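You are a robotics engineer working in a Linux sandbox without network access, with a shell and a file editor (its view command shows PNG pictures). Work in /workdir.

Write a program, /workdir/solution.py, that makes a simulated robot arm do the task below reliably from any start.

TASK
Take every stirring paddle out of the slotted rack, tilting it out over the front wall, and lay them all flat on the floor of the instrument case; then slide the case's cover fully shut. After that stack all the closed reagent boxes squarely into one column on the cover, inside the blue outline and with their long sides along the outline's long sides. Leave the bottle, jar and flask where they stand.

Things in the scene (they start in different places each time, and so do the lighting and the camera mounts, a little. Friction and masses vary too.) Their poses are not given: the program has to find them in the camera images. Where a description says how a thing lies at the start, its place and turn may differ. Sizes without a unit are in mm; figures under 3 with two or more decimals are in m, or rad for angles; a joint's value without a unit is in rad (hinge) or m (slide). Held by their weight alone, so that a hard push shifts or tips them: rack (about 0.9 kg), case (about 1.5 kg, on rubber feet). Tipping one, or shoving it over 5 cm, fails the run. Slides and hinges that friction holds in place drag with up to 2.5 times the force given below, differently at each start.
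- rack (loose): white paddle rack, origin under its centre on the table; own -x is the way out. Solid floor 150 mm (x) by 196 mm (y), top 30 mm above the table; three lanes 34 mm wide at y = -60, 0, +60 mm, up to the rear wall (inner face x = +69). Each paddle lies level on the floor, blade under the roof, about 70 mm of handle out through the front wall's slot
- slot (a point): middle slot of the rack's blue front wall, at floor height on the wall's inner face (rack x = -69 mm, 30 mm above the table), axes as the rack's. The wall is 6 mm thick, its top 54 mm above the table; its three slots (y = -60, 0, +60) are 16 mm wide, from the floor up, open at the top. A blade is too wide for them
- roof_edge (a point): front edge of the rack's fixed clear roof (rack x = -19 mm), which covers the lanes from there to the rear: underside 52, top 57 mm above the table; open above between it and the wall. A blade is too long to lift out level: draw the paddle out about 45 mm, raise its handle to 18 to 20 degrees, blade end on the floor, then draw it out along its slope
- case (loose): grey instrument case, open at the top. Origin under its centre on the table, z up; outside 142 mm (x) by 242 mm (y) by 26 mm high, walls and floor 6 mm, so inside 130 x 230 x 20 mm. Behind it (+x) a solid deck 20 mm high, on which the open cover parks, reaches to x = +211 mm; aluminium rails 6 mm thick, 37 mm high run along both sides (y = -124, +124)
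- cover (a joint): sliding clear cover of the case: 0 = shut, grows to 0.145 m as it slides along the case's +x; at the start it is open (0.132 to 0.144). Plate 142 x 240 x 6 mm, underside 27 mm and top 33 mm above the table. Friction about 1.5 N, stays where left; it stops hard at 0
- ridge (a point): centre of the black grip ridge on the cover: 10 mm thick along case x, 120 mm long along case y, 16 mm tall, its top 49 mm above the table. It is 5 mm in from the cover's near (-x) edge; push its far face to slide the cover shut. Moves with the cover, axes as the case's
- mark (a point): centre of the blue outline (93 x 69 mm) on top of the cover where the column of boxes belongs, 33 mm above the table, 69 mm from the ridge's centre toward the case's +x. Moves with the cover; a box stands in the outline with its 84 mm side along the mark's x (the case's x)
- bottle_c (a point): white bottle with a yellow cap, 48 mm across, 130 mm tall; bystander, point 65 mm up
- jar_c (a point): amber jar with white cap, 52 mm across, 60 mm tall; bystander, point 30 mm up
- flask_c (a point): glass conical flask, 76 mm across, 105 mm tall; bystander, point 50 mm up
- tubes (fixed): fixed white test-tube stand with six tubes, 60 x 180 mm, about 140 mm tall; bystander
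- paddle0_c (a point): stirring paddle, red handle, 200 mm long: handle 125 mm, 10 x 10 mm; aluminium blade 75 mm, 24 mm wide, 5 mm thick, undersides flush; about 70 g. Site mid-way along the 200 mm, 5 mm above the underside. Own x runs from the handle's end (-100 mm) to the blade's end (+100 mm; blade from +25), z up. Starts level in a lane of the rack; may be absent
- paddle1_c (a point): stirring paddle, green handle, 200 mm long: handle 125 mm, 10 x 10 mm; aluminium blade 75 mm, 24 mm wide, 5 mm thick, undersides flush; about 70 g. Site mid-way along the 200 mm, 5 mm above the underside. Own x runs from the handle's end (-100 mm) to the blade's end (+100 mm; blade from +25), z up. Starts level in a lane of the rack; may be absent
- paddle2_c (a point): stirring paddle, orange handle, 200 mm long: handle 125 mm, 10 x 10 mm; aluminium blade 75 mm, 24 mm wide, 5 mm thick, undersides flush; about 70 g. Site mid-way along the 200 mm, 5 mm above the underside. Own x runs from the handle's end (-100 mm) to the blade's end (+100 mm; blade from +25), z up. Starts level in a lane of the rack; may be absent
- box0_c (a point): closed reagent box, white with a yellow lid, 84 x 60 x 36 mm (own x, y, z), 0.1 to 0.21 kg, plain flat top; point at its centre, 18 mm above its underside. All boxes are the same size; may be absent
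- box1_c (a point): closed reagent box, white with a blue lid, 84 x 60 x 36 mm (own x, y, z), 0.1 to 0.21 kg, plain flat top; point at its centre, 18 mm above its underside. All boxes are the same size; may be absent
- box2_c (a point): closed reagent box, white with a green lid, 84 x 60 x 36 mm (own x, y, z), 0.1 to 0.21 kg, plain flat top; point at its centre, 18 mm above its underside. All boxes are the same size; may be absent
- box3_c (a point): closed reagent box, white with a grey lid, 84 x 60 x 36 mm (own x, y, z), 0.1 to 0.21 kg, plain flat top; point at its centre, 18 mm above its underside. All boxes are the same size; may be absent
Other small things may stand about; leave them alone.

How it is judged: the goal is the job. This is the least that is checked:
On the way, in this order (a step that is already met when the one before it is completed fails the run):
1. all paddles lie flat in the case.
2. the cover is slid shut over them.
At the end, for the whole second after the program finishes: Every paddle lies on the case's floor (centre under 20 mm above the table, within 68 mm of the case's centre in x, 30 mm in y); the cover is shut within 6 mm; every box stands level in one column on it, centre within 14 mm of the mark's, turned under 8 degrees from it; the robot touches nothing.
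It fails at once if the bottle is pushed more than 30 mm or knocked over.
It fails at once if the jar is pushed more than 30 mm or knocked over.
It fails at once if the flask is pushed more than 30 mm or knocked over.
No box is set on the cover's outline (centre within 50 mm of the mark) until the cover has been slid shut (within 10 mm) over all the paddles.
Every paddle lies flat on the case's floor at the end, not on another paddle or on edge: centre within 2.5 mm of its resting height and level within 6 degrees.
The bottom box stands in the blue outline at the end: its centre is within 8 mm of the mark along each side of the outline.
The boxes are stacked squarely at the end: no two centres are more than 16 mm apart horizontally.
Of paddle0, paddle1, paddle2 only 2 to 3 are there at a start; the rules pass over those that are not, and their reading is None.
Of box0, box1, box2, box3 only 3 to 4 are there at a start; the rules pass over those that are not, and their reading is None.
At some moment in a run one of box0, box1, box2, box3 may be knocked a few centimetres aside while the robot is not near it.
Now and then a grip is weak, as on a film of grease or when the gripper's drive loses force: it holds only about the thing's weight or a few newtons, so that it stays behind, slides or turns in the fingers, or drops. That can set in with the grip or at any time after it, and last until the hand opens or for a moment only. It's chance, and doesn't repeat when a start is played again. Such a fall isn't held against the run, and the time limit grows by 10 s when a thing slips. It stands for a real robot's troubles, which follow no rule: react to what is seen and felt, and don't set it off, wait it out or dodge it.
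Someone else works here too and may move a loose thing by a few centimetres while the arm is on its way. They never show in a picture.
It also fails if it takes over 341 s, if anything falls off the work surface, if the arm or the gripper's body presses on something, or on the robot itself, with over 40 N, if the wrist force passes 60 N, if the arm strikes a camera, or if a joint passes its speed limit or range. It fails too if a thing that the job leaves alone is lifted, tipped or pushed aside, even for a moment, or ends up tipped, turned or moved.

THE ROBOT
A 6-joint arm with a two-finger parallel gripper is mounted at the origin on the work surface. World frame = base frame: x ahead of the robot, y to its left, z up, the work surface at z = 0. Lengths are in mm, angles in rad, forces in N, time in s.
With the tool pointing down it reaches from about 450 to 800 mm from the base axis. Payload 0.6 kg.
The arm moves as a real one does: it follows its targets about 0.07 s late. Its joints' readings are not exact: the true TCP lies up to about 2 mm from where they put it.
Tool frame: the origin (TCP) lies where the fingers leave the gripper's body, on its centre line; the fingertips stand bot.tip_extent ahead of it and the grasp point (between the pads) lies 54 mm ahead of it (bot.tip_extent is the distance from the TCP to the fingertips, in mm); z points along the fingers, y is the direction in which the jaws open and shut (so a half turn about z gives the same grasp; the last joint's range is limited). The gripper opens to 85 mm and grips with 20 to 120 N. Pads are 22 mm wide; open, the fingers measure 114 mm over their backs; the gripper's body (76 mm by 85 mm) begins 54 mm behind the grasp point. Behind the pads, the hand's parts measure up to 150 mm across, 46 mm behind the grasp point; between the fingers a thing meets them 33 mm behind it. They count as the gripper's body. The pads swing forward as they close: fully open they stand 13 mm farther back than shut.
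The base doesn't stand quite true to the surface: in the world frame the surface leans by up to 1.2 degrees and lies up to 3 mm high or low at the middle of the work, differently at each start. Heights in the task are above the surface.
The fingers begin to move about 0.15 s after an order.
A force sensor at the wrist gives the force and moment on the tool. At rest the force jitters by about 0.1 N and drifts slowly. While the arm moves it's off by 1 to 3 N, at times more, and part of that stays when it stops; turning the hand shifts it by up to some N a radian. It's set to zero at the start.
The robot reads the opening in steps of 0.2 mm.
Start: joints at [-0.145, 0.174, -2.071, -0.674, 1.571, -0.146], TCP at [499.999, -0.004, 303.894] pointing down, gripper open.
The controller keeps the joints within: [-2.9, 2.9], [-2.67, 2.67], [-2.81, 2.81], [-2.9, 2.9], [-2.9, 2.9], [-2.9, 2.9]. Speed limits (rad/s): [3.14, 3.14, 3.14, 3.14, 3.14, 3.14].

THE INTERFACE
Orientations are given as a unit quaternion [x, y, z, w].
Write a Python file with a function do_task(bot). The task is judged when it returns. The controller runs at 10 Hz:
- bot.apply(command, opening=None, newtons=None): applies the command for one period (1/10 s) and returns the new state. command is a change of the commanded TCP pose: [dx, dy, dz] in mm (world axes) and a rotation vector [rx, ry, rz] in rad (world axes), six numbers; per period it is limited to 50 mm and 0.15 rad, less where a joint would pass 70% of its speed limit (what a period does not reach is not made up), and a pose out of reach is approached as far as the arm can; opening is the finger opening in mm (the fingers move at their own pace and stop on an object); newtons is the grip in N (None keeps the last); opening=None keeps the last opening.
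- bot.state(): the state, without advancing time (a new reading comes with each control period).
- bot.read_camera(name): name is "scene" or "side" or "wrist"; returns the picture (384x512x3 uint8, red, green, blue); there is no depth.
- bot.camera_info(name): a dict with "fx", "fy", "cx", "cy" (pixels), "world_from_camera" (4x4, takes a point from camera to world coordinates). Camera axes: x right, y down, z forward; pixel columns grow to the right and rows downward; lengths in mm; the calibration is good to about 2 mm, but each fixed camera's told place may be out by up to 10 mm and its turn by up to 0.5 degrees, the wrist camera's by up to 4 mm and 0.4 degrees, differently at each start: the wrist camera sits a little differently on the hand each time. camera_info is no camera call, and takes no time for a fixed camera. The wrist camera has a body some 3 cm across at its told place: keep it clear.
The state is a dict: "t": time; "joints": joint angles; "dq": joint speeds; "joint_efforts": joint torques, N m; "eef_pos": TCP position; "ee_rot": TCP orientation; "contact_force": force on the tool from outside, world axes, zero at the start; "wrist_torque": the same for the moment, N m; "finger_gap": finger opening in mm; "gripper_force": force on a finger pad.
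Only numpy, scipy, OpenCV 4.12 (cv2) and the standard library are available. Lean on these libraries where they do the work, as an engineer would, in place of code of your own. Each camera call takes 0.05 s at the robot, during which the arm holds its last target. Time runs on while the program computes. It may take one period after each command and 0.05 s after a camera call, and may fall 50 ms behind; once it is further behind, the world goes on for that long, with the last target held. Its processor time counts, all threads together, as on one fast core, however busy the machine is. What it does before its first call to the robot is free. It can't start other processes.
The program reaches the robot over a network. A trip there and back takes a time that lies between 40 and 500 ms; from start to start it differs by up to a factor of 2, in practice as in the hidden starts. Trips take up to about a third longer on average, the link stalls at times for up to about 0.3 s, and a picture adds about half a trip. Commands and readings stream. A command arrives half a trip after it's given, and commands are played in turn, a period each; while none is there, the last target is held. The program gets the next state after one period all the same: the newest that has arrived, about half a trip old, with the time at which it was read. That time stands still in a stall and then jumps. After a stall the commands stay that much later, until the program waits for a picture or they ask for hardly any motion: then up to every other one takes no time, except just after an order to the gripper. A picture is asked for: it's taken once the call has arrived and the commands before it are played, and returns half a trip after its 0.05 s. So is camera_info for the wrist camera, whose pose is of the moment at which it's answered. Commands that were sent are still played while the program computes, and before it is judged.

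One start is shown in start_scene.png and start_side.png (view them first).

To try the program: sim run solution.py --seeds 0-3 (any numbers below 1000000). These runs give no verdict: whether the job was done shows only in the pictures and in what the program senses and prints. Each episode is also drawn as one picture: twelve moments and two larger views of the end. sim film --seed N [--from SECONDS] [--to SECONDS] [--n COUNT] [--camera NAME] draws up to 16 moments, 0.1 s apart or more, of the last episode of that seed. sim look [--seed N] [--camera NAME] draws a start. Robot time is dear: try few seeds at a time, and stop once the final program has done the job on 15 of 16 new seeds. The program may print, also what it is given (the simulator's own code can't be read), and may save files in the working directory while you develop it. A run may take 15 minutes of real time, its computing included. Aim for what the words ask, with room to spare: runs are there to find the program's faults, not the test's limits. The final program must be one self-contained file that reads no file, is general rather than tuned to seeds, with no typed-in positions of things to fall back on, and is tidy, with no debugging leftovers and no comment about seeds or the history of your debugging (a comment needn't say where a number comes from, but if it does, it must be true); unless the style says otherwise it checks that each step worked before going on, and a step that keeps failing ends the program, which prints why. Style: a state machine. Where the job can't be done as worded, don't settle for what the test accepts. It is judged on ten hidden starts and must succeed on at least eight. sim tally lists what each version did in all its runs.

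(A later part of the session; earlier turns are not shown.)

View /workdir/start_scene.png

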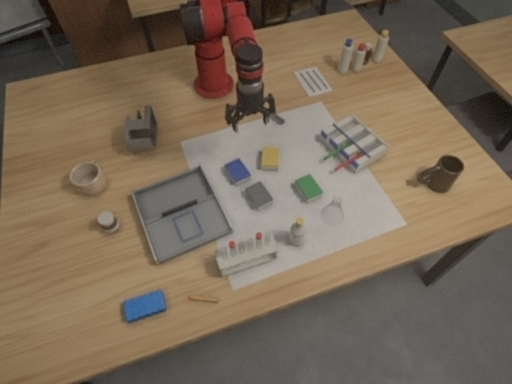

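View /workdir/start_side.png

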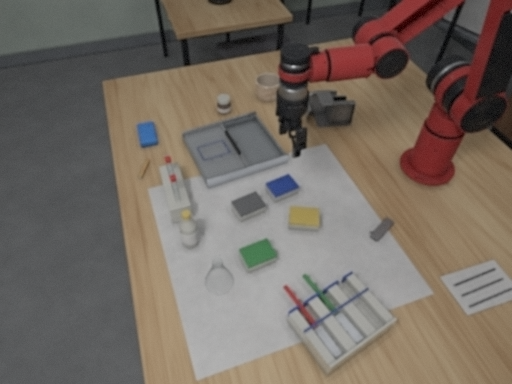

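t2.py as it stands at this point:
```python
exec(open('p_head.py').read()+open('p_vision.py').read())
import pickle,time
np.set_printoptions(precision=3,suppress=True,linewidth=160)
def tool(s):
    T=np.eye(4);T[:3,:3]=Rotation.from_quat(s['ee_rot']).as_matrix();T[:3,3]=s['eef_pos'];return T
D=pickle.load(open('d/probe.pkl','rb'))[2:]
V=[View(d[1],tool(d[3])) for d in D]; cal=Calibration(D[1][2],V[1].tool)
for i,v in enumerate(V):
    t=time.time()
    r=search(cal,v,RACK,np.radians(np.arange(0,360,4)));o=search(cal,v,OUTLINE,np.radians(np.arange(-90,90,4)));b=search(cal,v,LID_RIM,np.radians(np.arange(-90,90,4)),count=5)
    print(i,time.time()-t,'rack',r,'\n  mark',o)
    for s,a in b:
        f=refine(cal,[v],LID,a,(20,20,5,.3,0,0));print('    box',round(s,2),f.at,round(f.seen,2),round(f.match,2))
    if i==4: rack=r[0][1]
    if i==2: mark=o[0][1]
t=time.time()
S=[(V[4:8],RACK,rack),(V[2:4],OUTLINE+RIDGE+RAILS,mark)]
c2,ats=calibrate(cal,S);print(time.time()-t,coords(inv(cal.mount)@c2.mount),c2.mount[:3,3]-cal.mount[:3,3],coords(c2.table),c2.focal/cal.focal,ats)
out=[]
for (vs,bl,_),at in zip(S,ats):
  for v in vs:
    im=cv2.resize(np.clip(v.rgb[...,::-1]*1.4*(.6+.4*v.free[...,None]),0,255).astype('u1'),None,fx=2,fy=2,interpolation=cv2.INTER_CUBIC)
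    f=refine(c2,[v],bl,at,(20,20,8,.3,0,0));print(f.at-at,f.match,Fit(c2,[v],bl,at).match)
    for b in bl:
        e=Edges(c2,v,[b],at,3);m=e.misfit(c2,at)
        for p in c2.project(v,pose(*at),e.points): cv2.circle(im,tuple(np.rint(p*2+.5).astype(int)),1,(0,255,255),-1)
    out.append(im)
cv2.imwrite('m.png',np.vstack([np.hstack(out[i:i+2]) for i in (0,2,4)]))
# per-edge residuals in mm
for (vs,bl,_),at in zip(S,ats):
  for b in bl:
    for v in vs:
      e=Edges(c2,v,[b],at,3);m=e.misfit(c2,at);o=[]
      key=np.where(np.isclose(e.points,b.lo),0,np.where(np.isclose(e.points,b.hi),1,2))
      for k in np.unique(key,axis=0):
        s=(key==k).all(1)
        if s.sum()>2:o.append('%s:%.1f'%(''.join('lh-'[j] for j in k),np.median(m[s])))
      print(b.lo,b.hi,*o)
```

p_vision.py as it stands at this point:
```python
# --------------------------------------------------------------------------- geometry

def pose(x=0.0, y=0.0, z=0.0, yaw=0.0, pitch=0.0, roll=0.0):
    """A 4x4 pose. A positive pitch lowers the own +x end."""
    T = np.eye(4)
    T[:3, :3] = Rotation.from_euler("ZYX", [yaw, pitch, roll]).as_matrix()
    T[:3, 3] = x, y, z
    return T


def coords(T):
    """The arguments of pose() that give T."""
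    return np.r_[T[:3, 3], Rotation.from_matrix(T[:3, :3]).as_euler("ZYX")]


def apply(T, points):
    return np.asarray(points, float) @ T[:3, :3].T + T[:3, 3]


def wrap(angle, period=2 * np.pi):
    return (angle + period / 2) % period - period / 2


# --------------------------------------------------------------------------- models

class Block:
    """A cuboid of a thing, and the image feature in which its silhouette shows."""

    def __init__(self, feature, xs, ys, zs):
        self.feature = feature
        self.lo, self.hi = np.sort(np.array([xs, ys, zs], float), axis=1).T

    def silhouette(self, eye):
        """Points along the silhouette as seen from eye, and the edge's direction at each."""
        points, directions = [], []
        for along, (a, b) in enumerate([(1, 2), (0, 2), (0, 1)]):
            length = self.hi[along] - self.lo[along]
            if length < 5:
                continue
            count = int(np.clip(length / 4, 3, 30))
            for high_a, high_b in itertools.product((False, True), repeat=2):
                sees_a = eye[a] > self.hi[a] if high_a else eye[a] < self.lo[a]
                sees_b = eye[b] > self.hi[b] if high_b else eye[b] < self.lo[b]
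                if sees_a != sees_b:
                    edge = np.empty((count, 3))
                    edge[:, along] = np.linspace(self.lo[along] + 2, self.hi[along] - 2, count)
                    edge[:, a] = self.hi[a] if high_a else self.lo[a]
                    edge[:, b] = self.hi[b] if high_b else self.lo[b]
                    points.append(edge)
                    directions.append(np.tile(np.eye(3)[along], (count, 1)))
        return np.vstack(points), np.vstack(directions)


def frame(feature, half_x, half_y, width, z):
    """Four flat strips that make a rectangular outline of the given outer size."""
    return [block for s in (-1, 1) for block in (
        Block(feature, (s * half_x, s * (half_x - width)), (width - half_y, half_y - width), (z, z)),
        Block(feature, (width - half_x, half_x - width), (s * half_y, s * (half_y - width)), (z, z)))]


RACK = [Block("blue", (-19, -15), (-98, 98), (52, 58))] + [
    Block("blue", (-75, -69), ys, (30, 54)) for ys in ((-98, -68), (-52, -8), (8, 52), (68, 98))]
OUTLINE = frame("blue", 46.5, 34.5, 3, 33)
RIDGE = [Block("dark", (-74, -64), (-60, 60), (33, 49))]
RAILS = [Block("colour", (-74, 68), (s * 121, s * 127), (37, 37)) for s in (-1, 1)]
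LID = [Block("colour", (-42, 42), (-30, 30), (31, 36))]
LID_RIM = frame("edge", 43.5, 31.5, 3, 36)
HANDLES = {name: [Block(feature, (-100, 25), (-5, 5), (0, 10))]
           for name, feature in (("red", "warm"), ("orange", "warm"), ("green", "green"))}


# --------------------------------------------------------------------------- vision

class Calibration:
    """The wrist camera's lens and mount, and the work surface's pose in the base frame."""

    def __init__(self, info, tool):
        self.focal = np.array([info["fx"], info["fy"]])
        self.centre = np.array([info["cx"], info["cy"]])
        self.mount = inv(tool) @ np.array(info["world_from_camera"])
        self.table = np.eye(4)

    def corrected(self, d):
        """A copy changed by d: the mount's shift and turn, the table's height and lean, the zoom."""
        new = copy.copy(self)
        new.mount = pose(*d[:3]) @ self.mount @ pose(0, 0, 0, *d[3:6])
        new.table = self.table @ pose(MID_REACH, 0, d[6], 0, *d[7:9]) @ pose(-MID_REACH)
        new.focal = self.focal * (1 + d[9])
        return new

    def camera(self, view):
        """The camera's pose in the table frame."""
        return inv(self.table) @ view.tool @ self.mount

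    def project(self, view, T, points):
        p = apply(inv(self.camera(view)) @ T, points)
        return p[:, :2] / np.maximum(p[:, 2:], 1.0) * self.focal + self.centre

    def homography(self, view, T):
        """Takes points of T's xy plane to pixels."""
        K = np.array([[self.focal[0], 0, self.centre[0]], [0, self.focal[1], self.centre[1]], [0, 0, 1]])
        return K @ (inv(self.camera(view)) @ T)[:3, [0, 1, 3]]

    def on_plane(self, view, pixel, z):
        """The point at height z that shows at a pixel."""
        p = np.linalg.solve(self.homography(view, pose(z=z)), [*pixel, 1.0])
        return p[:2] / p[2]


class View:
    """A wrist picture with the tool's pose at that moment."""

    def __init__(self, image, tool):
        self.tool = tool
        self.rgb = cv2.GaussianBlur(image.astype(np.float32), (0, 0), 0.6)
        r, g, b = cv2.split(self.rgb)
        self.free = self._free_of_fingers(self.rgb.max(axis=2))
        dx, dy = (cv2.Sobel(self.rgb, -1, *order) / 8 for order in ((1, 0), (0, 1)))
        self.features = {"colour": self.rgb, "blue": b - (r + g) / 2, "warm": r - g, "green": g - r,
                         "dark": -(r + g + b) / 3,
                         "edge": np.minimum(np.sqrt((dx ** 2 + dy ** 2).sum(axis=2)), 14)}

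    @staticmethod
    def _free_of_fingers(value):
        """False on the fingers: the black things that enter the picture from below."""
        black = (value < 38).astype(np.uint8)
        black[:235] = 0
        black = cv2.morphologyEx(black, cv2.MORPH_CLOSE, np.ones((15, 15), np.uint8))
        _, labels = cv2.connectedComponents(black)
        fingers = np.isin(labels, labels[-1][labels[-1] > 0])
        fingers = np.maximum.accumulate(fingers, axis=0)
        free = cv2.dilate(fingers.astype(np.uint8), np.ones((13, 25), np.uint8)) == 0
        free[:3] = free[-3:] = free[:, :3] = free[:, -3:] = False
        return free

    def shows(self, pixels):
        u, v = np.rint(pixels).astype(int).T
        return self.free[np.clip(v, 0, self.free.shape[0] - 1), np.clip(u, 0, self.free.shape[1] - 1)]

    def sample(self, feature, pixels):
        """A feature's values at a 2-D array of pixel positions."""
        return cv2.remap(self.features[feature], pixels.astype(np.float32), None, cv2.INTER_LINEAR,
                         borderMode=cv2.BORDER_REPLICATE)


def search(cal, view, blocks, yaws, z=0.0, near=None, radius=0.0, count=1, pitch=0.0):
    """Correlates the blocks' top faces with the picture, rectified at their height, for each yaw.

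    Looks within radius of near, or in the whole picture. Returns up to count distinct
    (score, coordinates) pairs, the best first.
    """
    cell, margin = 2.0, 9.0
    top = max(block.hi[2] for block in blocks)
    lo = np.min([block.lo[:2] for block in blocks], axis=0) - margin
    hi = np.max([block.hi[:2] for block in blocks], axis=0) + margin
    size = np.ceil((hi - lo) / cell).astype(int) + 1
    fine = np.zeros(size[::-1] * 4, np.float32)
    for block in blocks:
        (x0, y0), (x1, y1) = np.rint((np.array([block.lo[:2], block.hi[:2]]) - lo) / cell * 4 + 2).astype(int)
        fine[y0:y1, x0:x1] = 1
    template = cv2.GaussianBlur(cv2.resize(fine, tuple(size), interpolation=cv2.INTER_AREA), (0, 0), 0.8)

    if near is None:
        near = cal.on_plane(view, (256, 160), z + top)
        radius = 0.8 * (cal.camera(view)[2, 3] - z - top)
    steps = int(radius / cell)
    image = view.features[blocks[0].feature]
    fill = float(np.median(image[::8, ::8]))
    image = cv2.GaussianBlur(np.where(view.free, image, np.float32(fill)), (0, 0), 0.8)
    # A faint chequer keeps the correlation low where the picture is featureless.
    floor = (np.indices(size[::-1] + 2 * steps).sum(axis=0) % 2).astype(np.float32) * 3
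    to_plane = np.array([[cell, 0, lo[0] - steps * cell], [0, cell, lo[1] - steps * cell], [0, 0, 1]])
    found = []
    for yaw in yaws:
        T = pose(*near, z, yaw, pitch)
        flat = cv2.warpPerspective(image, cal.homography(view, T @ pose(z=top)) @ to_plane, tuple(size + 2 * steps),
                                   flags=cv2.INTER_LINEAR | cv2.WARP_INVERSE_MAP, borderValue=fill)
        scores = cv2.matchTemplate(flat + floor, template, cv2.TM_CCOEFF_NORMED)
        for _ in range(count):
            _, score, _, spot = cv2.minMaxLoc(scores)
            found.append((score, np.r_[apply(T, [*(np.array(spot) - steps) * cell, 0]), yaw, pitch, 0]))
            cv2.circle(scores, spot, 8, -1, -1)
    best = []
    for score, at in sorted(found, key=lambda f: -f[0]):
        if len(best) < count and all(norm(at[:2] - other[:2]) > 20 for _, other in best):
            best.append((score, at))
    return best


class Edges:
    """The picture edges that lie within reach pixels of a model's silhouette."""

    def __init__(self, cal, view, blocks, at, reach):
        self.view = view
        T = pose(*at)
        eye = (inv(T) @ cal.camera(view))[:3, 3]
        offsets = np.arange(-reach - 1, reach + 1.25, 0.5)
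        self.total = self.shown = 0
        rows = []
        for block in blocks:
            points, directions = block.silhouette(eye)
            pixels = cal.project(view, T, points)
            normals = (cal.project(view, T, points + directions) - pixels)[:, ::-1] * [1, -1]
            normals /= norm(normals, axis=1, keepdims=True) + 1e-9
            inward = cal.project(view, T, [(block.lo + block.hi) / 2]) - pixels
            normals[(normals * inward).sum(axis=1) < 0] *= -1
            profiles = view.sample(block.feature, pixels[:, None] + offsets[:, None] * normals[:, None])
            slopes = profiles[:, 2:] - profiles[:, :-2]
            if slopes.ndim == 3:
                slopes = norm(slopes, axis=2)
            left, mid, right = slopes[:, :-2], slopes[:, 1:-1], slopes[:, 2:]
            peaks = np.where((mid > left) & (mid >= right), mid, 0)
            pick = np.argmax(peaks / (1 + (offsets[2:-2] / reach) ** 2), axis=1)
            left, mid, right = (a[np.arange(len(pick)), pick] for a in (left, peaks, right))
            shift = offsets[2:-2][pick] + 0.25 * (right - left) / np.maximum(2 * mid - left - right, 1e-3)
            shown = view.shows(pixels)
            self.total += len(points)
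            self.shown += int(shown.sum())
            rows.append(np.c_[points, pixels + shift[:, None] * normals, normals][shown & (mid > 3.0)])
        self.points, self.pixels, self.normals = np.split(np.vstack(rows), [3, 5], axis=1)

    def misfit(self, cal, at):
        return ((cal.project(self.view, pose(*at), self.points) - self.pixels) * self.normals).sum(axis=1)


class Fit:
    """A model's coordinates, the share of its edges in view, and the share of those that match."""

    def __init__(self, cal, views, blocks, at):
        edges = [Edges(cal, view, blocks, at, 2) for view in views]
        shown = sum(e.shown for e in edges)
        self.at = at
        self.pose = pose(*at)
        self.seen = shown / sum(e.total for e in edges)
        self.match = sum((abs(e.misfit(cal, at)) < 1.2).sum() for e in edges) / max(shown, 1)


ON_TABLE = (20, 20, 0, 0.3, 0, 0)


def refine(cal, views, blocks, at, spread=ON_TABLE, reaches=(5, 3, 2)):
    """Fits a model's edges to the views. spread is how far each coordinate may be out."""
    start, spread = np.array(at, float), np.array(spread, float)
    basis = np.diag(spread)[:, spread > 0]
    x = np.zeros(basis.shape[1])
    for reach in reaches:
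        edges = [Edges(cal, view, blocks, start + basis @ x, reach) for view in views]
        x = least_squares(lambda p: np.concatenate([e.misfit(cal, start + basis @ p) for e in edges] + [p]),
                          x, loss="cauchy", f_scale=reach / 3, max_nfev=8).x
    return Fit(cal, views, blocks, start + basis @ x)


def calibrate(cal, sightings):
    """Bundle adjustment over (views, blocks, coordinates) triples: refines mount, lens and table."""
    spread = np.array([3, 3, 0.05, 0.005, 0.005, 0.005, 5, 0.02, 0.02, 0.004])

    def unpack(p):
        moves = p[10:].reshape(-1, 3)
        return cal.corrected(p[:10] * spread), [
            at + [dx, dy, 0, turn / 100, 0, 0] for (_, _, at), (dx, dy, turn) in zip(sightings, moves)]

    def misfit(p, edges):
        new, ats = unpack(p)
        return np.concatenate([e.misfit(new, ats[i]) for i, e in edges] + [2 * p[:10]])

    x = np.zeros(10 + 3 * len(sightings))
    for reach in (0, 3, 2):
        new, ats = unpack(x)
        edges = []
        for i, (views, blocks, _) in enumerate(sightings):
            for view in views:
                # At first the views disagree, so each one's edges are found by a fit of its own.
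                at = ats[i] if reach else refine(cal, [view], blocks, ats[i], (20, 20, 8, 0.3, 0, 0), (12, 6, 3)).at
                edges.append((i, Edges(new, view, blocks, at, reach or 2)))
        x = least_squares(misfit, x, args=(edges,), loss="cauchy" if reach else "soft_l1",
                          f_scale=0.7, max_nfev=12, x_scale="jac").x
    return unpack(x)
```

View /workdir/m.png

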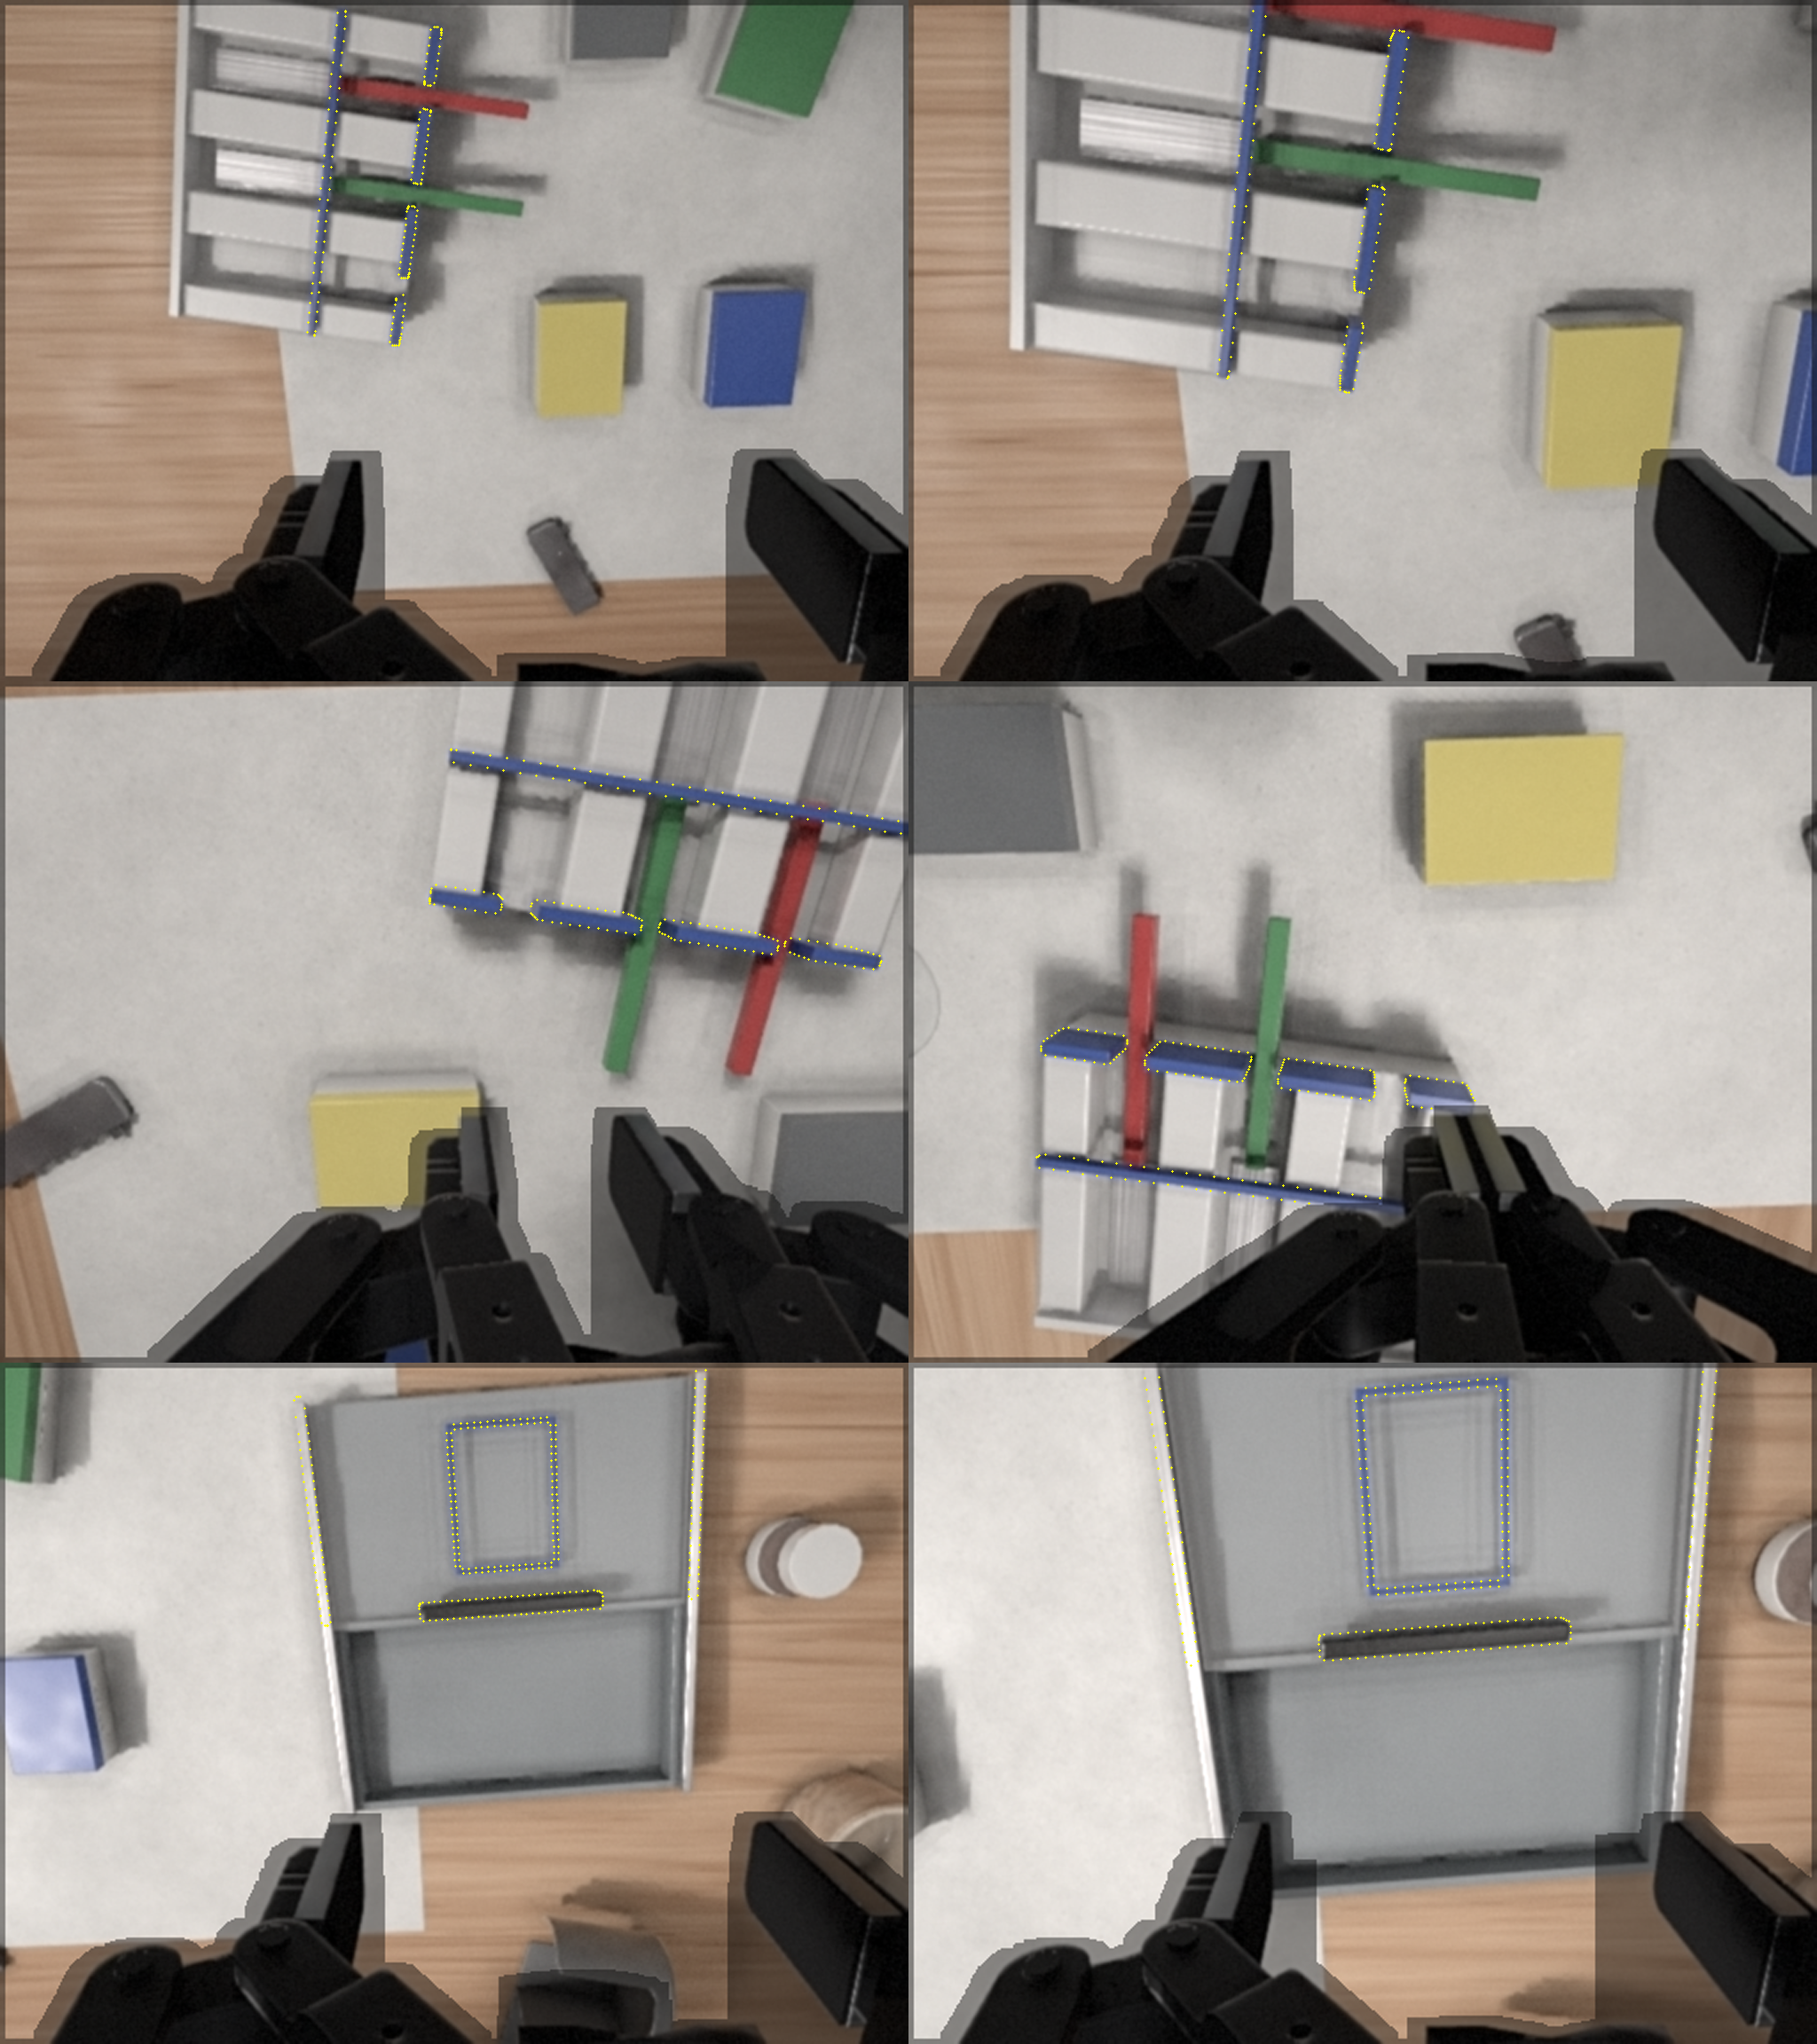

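```bash
cd /workdir; cat > t3.py <<'E'
src=open('t2.py').read()
exec(src[:src.index('for i,v in')])
rack=np.array([580,364,0,1.42,0,0.]);mark=np.array([605,-265,0,.07,0,0.])
def sc(c,vs,bl,at):
    m=np.concatenate([Edges(c,v,bl,at,3).misfit(c,at) for v in vs]);return round(np.median(abs(m)),3),round(np.mean(np.minimum(abs(m),1.5)),3)
c2,ats=calibrate(cal,[(V[4:8],RACK,rack),(V[2:4],RAILS+frame('blue',48,36,3,33),mark)]);print(coords(c2.table),c2.mount[:3,3]-cal.mount[:3,3],c2.focal/cal.focal)
for h,w in ((46.5,3),(47,3),(47.5,3),(48,3),(47.5,2),(48,4),(48.5,4),(47.75,2.5)):
    print(h,w,sc(c2,V[2:4],frame('blue',h,h-12,w,33),ats[1]))
for xs in ((-19,-15),(-19,-16),(-20,-16),(-19.5,-15.5)):
  for zs in ((52,58),(52,57),(54,58),(57,58),(52,59)):
    print(xs,zs,sc(c2,V[4:8],[Block('blue',xs,(-98,98),zs)],ats[0]))
for t in (0,3,5,6,7,8,10,12):
  for at in ([460,57,0,.03,0,0],[452,177,0,.03,0,0]):
    L=[Block('blue' if at[1]<100 else 'colour',(-42,42),(-30,30),(36-t,36))]
    f=refine(c2,[V[0],V[1],V[2],V[4],V[5]],L,at,(20,20,8,.3,0,0));print(t,f.at,f.match,sc(c2,V[:6],L,f.at))
for n in ('red','green'):
    T=pose(*ats[0])@pose(-45,-60 if n=='red' else 0,30)
    for vs in (V[4:8],V[6:7],V[7:8],V[6:8]):
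        f=refine(c2,vs,HANDLES[n],coords(T),(10,10,5,.1,.1,0),(10,5,3,2));print(n,coords(inv(pose(*ats[0]))@f.pose),f.seen,f.match)
out=[]
for v in V[2:4]:
  for z in (26,):
    H=c2.homography(v,pose(*ats[1])@pose(z=z))@np.array([[1/3,0,-240],[0,1/3,-150],[0,0,1]])
    im=cv2.warpPerspective(np.clip(v.rgb[...,::-1]*1.6,0,255).astype('u1'),H,(1000,900),flags=cv2.WARP_INVERSE_MAP|cv2.INTER_CUBIC)
    for x in range(-240,90,10): cv2.line(im,((x+240)*3,440),((x+240)*3,460 if x%50 else 480),(0,0,255))
    out.append(im)
cv2.imwrite('m.png',np.hstack(out))
E
python3 t3.py
```

View /workdir/m.png

```text
[ 0.012  0.     7.085 -0.     0.006  0.012] [ 2.326 -2.22   0.   ] [1. 1.]
46.5 3 (np.float64(0.972), np.float64(0.904))
47 3 (np.float64(0.861), np.float64(0.894))
47.5 3 (np.float64(0.913), np.float64(0.915))
48 3 (np.float64(1.29), np.float64(1.012))
47.5 2 (np.float64(0.925), np.float64(0.945))
48 4 (np.float64(0.869), np.float64(0.898))
48.5 4 (np.float64(1.409), np.float64(1.145))
47.75 2.5 (np.float64(1.208), np.float64(0.983))
(-19, -15) (52, 58) (np.float64(0.294), np.float64(0.392))
(-19, -15) (52, 57) (np.float64(0.327), np.float64(0.42))
(-19, -15) (54, 58) (np.float64(0.271), np.float64(0.295))
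(-19, -15) (57, 58) (np.float64(0.41), np.float64(0.544))
(-19, -15) (52, 59) (np.float64(0.326), np.float64(0.455))
(-19, -16) (52, 58) (np.float64(0.822), np.float64(0.831))
(-19, -16) (52, 57) (np.float64(1.158), np.float64(0.912))
(-19, -16) (54, 58) (np.float64(0.63), np.float64(0.768))
(-19, -16) (57, 58) (np.float64(1.09), np.float64(1.016))
(-19, -16) (52, 59) (np.float64(0.719), np.float64(0.722))
(-20, -16) (52, 58) (np.float64(1.474), np.float64(1.228))
(-20, -16) (52, 57) (np.float64(1.552), np.float64(1.308))
(-20, -16) (54, 58) (np.float64(1.237), np.float64(1.115))
(-20, -16) (57, 58) (np.float64(1.092), np.float64(0.955))
(-20, -16) (52, 59) (np.float64(1.221), np.float64(1.119))
(-19.5, -15.5) (52, 58) (np.float64(0.753), np.float64(0.768))
(-19.5, -15.5) (52, 57) (np.float64(0.921), np.float64(0.881))
(-19.5, -15.5) (54, 58) (np.float64(0.623), np.float64(0.563))
(-19.5, -15.5) (57, 58) (np.float64(0.569), np.float64(0.58))
(-19.5, -15.5) (52, 59) (np.float64(0.649), np.float64(0.746))
0 [461.681  54.809  -1.139   0.026   0.      0.   ] 0.7353951890034365 (np.float64(0.343), np.float64(0.534))
0 [454.944 178.006  -1.641   0.034   0.      0.   ] 0.9214285714285714 (np.float64(0.412), np.float64(0.524))
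3 [459.363  55.126  -7.606   0.028   0.      0.   ] 0.819078947368421 (np.float64(0.415), np.float64(0.518))
3 [454.37  177.848  -1.804   0.042   0.      0.   ] 0.7571428571428571 (np.float64(0.6), np.float64(0.718))
5 [459.721  54.982  -5.761   0.028   0.      0.   ] 0.8012232415902141 (np.float64(0.367), np.float64(0.557))
5 [453.613 178.292  -2.879   0.041   0.      0.   ] 0.7105263157894737 (np.float64(0.779), np.float64(0.812))
6 [459.917  54.941  -4.743   0.028   0.      0.   ] 0.8220858895705522 (np.float64(0.355), np.float64(0.549))
6 [453.298 178.024  -2.611   0.04    0.      0.   ] 0.7730263157894737 (np.float64(0.736), np.float64(0.772))
7 [460.102  54.917  -3.935   0.027   0.      0.   ] 0.8209876543209876 (np.float64(0.369), np.float64(0.569))
7 [453.021 177.932  -2.41    0.04    0.      0.   ] 0.7623762376237624 (np.float64(0.63), np.float64(0.721))
8 [460.283  54.861  -2.921   0.027   0.      0.   ] 0.8544891640866873 (np.float64(0.424), np.float64(0.572))
8 [452.804 177.832  -2.218   0.039   0.      0.   ] 0.7788778877887789 (np.float64(0.497), np.float64(0.686))
10 [460.171  54.768  -1.185   0.027   0.      0.   ] 0.8540372670807453 (np.float64(0.439), np.float64(0.58))
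10 [452.35  177.754  -1.672   0.041   0.      0.   ] 0.7847682119205298 (np.float64(0.512), np.float64(0.682))
12 [459.98   54.659   0.153   0.029   0.      0.   ] 0.7981366459627329 (np.float64(0.497), np.float64(0.65))
12 [451.866 177.629  -1.479   0.045   0.      0.   ] 0.7582781456953642 (np.float64(0.533), np.float64(0.704))
red [-42.079 -59.957  28.063   0.012  -0.001   0.   ] 0.9409722222222222 0.5535055350553506
red [-39.156 -79.252  -6.519   0.022  -0.012   0.   ] 1.0 0.9027777777777778
red [-12.571 -72.465 -11.979   0.037  -0.078  -0.   ] 1.0 0.8333333333333334
red [-42.218 -59.38   29.059   0.027  -0.027  -0.   ] 1.0 0.4722222222222222
green [-42.09    0.381  28.3     0.012   0.015   0.   ] 1.0 0.7978723404255319
green [-61.347 -18.874 -25.191   0.017  -0.004  -0.   ] 1.0 0.8611111111111112
green [-39.568  -0.66   22.277   0.029  -0.157  -0.   ] 1.0 0.9583333333333334
green [-41.657  -0.237  26.676   0.009   0.021  -0.   ] 1.0 0.7361111111111112
```

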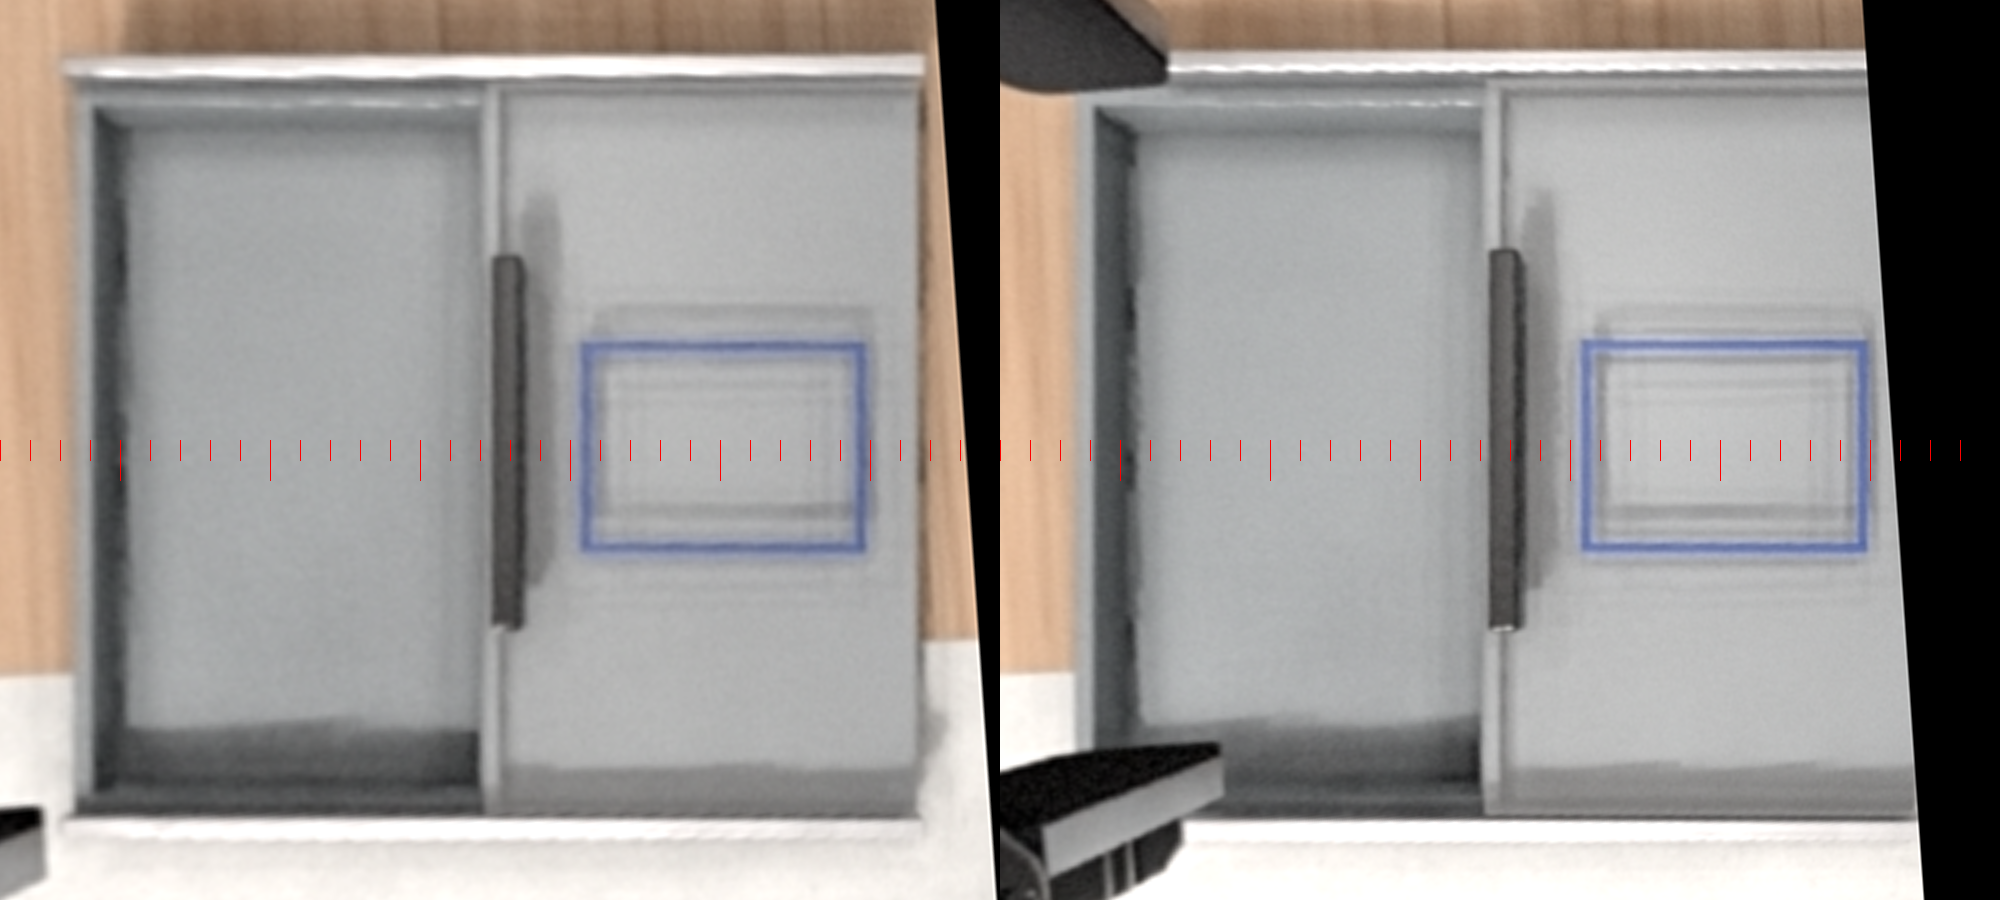

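```bash
cd /workdir; python3 - <<'E'
s=open('p_vision.py').read()
a=s.index('class Block:');b=s.index('# --------------------------------------------------------------------------- vision')
s=s[:a]+'''class Block:
    """A cuboid of a thing, and the picture feature in which its silhouette shows."""

    def __init__(self, feature, xs, ys, zs, backed=False):
        self.feature = feature
        self.backed = backed  # something stands against the lower part of its +x face
        self.lo, self.hi = np.sort(np.array([xs, ys, zs], float), axis=1).T

    def edge(self, along, corner):
        """Points on the line through corner that runs along an axis, and its direction at each."""
        count = int(np.clip((self.hi[along] - self.lo[along]) / 4, 3, 30))
        points = np.tile(corner, (count, 1))
        points[:, along] = np.linspace(self.lo[along] + 2, self.hi[along] - 2, count)
        return np.c_[points, np.tile(np.eye(3)[along], (count, 1))]

    def outline(self, eye):
        """The edges that bound the block as seen from eye."""
        edges = []
        for along, a, b in ((0, 1, 2), (1, 0, 2), (2, 0, 1)):
            for sides in itertools.product((False, True), repeat=2):
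                high = np.insert(sides, along, False)
                faces_eye = np.where(high, eye > self.hi, eye < self.lo)
                hidden = self.backed and high[0] and not high[2]
                if faces_eye[a] != faces_eye[b] and not hidden and self.hi[along] - self.lo[along] >= 5:
                    edges.append(self.edge(along, np.where(high, self.hi, self.lo)))
        return np.vstack(edges + [np.empty((0, 6))])

    @staticmethod
    def response(profiles):
        """How strongly each place of a profile, taken inward in half pixels, looks like the edge."""
        slopes = profiles[:, 5:-3] - profiles[:, 3:-5]
        return norm(slopes, axis=2) if slopes.ndim == 3 else slopes


class Strip(Block):
    """A block too thin to show two edges: it is found by its centre line."""

    def outline(self, eye):
        return self.edge(np.argmax(self.hi - self.lo), (self.lo + self.hi) / 2)

    @staticmethod
    def response(profiles):
        return profiles[:, 4:-4] - (profiles[:, :-8] + profiles[:, 8:]) / 2


def frame(feature, half_x, half_y, z):
    """Four 3 mm strips that make a rectangle of the given outer size."""
    return [strip for s in (-1, 1) for strip in (
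        Strip(feature, (s * half_x, s * (half_x - 3)), (3 - half_y, half_y - 3), (z, z)),
        Strip(feature, (3 - half_x, half_x - 3), (s * half_y, s * (half_y - 3)), (z, z)))]


# Each model's origin lies in the plane that the thing stands on; the cover's lies under the mark.
RACK = [Strip("blue", (-19, -15), (-98, 98), (54, 58))] + [
    Block("blue", (-75, -69), ys, (30, 54), backed=True) for ys in ((-98, -68), (-52, -8), (8, 52), (68, 98))]
OUTLINE = frame("blue", 46.5, 34.5, 33)
RIDGE = [Block("dark", (-74, -64), (-60, 60), (33, 49))]
RAILS = [Block("colour", (-72, 60), (s * 121, s * 127), (37, 37)) for s in (-1, 1)]
COVER = OUTLINE + RIDGE + RAILS
LID = [Block("colour", (-42, 42), (-30, 30), (36, 36))]
LID_RIM = frame("edge", 43.5, 31.5, 36)
HANDLES = {name: [Block(feature, (-100, 25), (-5, 5), (0, 10))]
           for name, feature in (("red", "warm"), ("green", "green"), ("orange", "warm"))}


'''+s[b:]
a=s.index('        offsets = np.arange(-reach - 1');b=s.index('            shown = view.shows(pixels)')
s=s[:a]+'''        offsets = np.arange(-reach - 2.5, reach + 2.75, 0.5)
        inner = offsets[5:-5]
        self.total = self.shown = 0
        rows = [np.empty((0, 7))]
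        for block in blocks:
            points, directions = np.split(block.outline(eye), 2, axis=1)
            if not len(points):
                continue
            pixels = cal.project(view, T, points)
            normals = (cal.project(view, T, points + directions) - pixels)[:, ::-1] * [1, -1]
            normals /= norm(normals, axis=1, keepdims=True) + 1e-9
            inward = cal.project(view, T, [(block.lo + block.hi) / 2]) - pixels
            normals[(normals * inward).sum(axis=1) < 0] *= -1
            response = block.response(view.sample(block.feature, pixels[:, None] + offsets[:, None] * normals[:, None]))
            left, mid, right = response[:, :-2], response[:, 1:-1], response[:, 2:]
            peaks = np.where((mid > left) & (mid >= right), mid, 0)
            pick = np.argmax(peaks / (1 + (inner / reach) ** 2), axis=1)
            left, mid, right = (a[np.arange(len(pick)), pick] for a in (left, peaks, right))
            shift = inner[pick] + 0.25 * (right - left) / np.maximum(2 * mid - left - right, 1e-3)
'''+s[b:]
s=s.replace("(mid > 3.0)","(mid > 2.5)")
s=s.replace('''        self.table = np.eye(4)

''','''        self.barrel = 0.0
        self.table = np.eye(4)

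''')
s=s.replace("height and lean, the zoom.","height and lean, the lens.").replace('''(1 + d[9])
''','''(1 + d[9])
        new.barrel = self.barrel + d[10]
''').replace('''        return p[:, :2] / np.maximum(p[:, 2:], 1.0) * self.focal + self.centre''','''        p = p[:, :2] / np.maximum(p[:, 2:], 1.0)
        return p * (1 + self.barrel * np.minimum((p ** 2).sum(axis=1, keepdims=True), 1)) * self.focal + self.centre''')
s=s.replace("0.02, 0.004])","0.02, 0.004, 0.02])").replace("p[10:]","p[11:]").replace("p[:10]","p[:11]").replace("np.zeros(10 +","np.zeros(11 +")
open('p_vision.py','w').write(s)
E
cat > t3.py <<'E'
src=open('t2.py').read()
exec(src[:src.index('for i,v in')])
rack=np.array([580,364,0,1.42,0,0.]);mark=np.array([605,-265,0,.07,0,0.])
for S in ([(V[4:8],RACK,rack),(V[2:4],COVER,mark)],[([V[4],V[6],V[7]],RACK,rack),(V[2:4],COVER,mark)],[(V[4:8],RACK,rack),(V[2:4],COVER,mark),([V[i] for i in (0,1,4)],LID,np.array([460,57,0,.03,0,0])),([V[i] for i in (0,1,4,5,7)],LID,np.array([454,178,0,.03,0,0]))]):
  c2,ats=calibrate(cal,S);print(coords(c2.table),c2.mount[:3,3]-cal.mount[:3,3],coords(inv(cal.mount)@c2.mount)[3:],c2.focal/cal.focal,c2.barrel,ats[:2])
  for (vs,bl,_),at in zip(S,ats):
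    for v in vs:
      f=refine(c2,[v],bl,at,(20,20,8,.3,0,0));print('  ',f.at-at,f.match)
  for at in ([460,57,0,.03,0,0],[452,177,0,.03,0,0]):
    f=refine(c2,[V[0],V[1],V[4],V[5]],LID,at,(20,20,8,.3,0,0));print(f.at,f.match)
E
python3 t3.py
```

```text
[ 0.004  0.     5.356 -0.     0.004  0.011] [ 1.69  -2.499  0.   ] [0.001 0.006 0.004] [1. 1.] 0.0019048217192547726 [array([580.743, 364.822,   0.   ,   1.425,   0.   ,   0.   ]), array([ 607.665, -264.355,    0.   ,    0.073,    0.   ,    0.   ])]
   [ 0.154 -0.039 -0.695  0.     0.     0.   ] 0.967948717948718
   [-0.1    0.017  0.3   -0.001  0.     0.   ] 0.9318181818181818
   [-0.046 -0.011 -0.147 -0.     0.     0.   ] 0.9528301886792453
   [-0.007  0.104 -0.322  0.001  0.     0.   ] 0.971830985915493
   [ 0.007  0.024  0.131 -0.     0.     0.   ] 0.9532374100719424
   [-0.002 -0.001  0.028  0.     0.     0.   ] 0.9363295880149812
[462.829  54.613  -0.834   0.026   0.      0.   ] 0.9361702127659575
[455.227 177.909  -1.396   0.034   0.      0.   ] 0.925
[0.004 0.    5.3   0.    0.004 0.01 ] [ 1.794 -2.683  0.   ] [0.    0.007 0.004] [1. 1.] 0.001014460764840951 [array([580.667, 364.852,   0.   ,   1.426,   0.   ,   0.   ]), array([ 607.66 , -264.258,    0.   ,    0.073,    0.   ,    0.   ])]
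   [ 0.133 -0.039 -0.219  0.001  0.     0.   ] 0.9743589743589743
   [-0.045 -0.006 -0.092 -0.     0.     0.   ] 0.9553571428571429
   [ 0.135  0.095 -0.319  0.     0.     0.   ] 0.9647887323943662
   [-0.025  0.001  0.082  0.     0.     0.   ] 0.9532374100719424
   [ 0.018 -0.003  0.022 -0.     0.     0.   ] 0.9363295880149812
[462.862  54.637  -0.671   0.027   0.      0.   ] 0.9191489361702128
[455.263 177.947  -1.355   0.034   0.      0.   ] 0.9178571428571428
[ 0.001 -0.     2.919  0.    -0.001  0.01 ] [ 2.231 -1.995  0.   ] [0.004 0.005 0.002] [1. 1.] -0.006380022615422386 [array([581.247, 364.54 ,   0.   ,   1.422,   0.   ,   0.   ]), array([ 607.496, -264.7  ,    0.   ,    0.069,    0.   ,    0.   ])]
   [-0.093  0.002 -0.255  0.     0.     0.   ] 0.967948717948718
   [-0.23  -0.022  0.124 -0.002  0.     0.   ] 0.9090909090909091
   [ 0.003 -0.005  0.017  0.001  0.     0.   ] 0.9433962264150944
   [ 0.2    0.208 -0.408 -0.001  0.     0.   ] 0.9788732394366197
   [-0.16   0.063 -0.017  0.     0.     0.   ] 0.9532374100719424
   [ 0.095 -0.041 -0.002 -0.     0.     0.   ] 0.9288389513108615
   [ 0.229 -0.065  1.318  0.003  0.     0.   ] 0.9861111111111112
   [ 0.927 -0.109  2.426  0.002  0.     0.   ] 1.0
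   [ 5.229 10.615 16.157  0.024  0.     0.   ] 0.7916666666666666
   [-1.718  2.509 -5.239 -0.006  0.     0.   ] 0.9722222222222222
   [-1.226  1.874 -4.885 -0.004  0.     0.   ] 1.0
   [-0.613 -0.727 -2.244  0.003  0.     0.   ] 0.9861111111111112
   [-0.155  0.069 -0.644 -0.007  0.     0.   ] 0.921875
   [-0.299 -0.275 -1.479 -0.003  0.     0.   ] 1.0
[462.72   54.685   0.421   0.025   0.      0.   ] 0.9787234042553191
[455.207 178.144  -0.457   0.034   0.      0.   ] 0.9785714285714285
```

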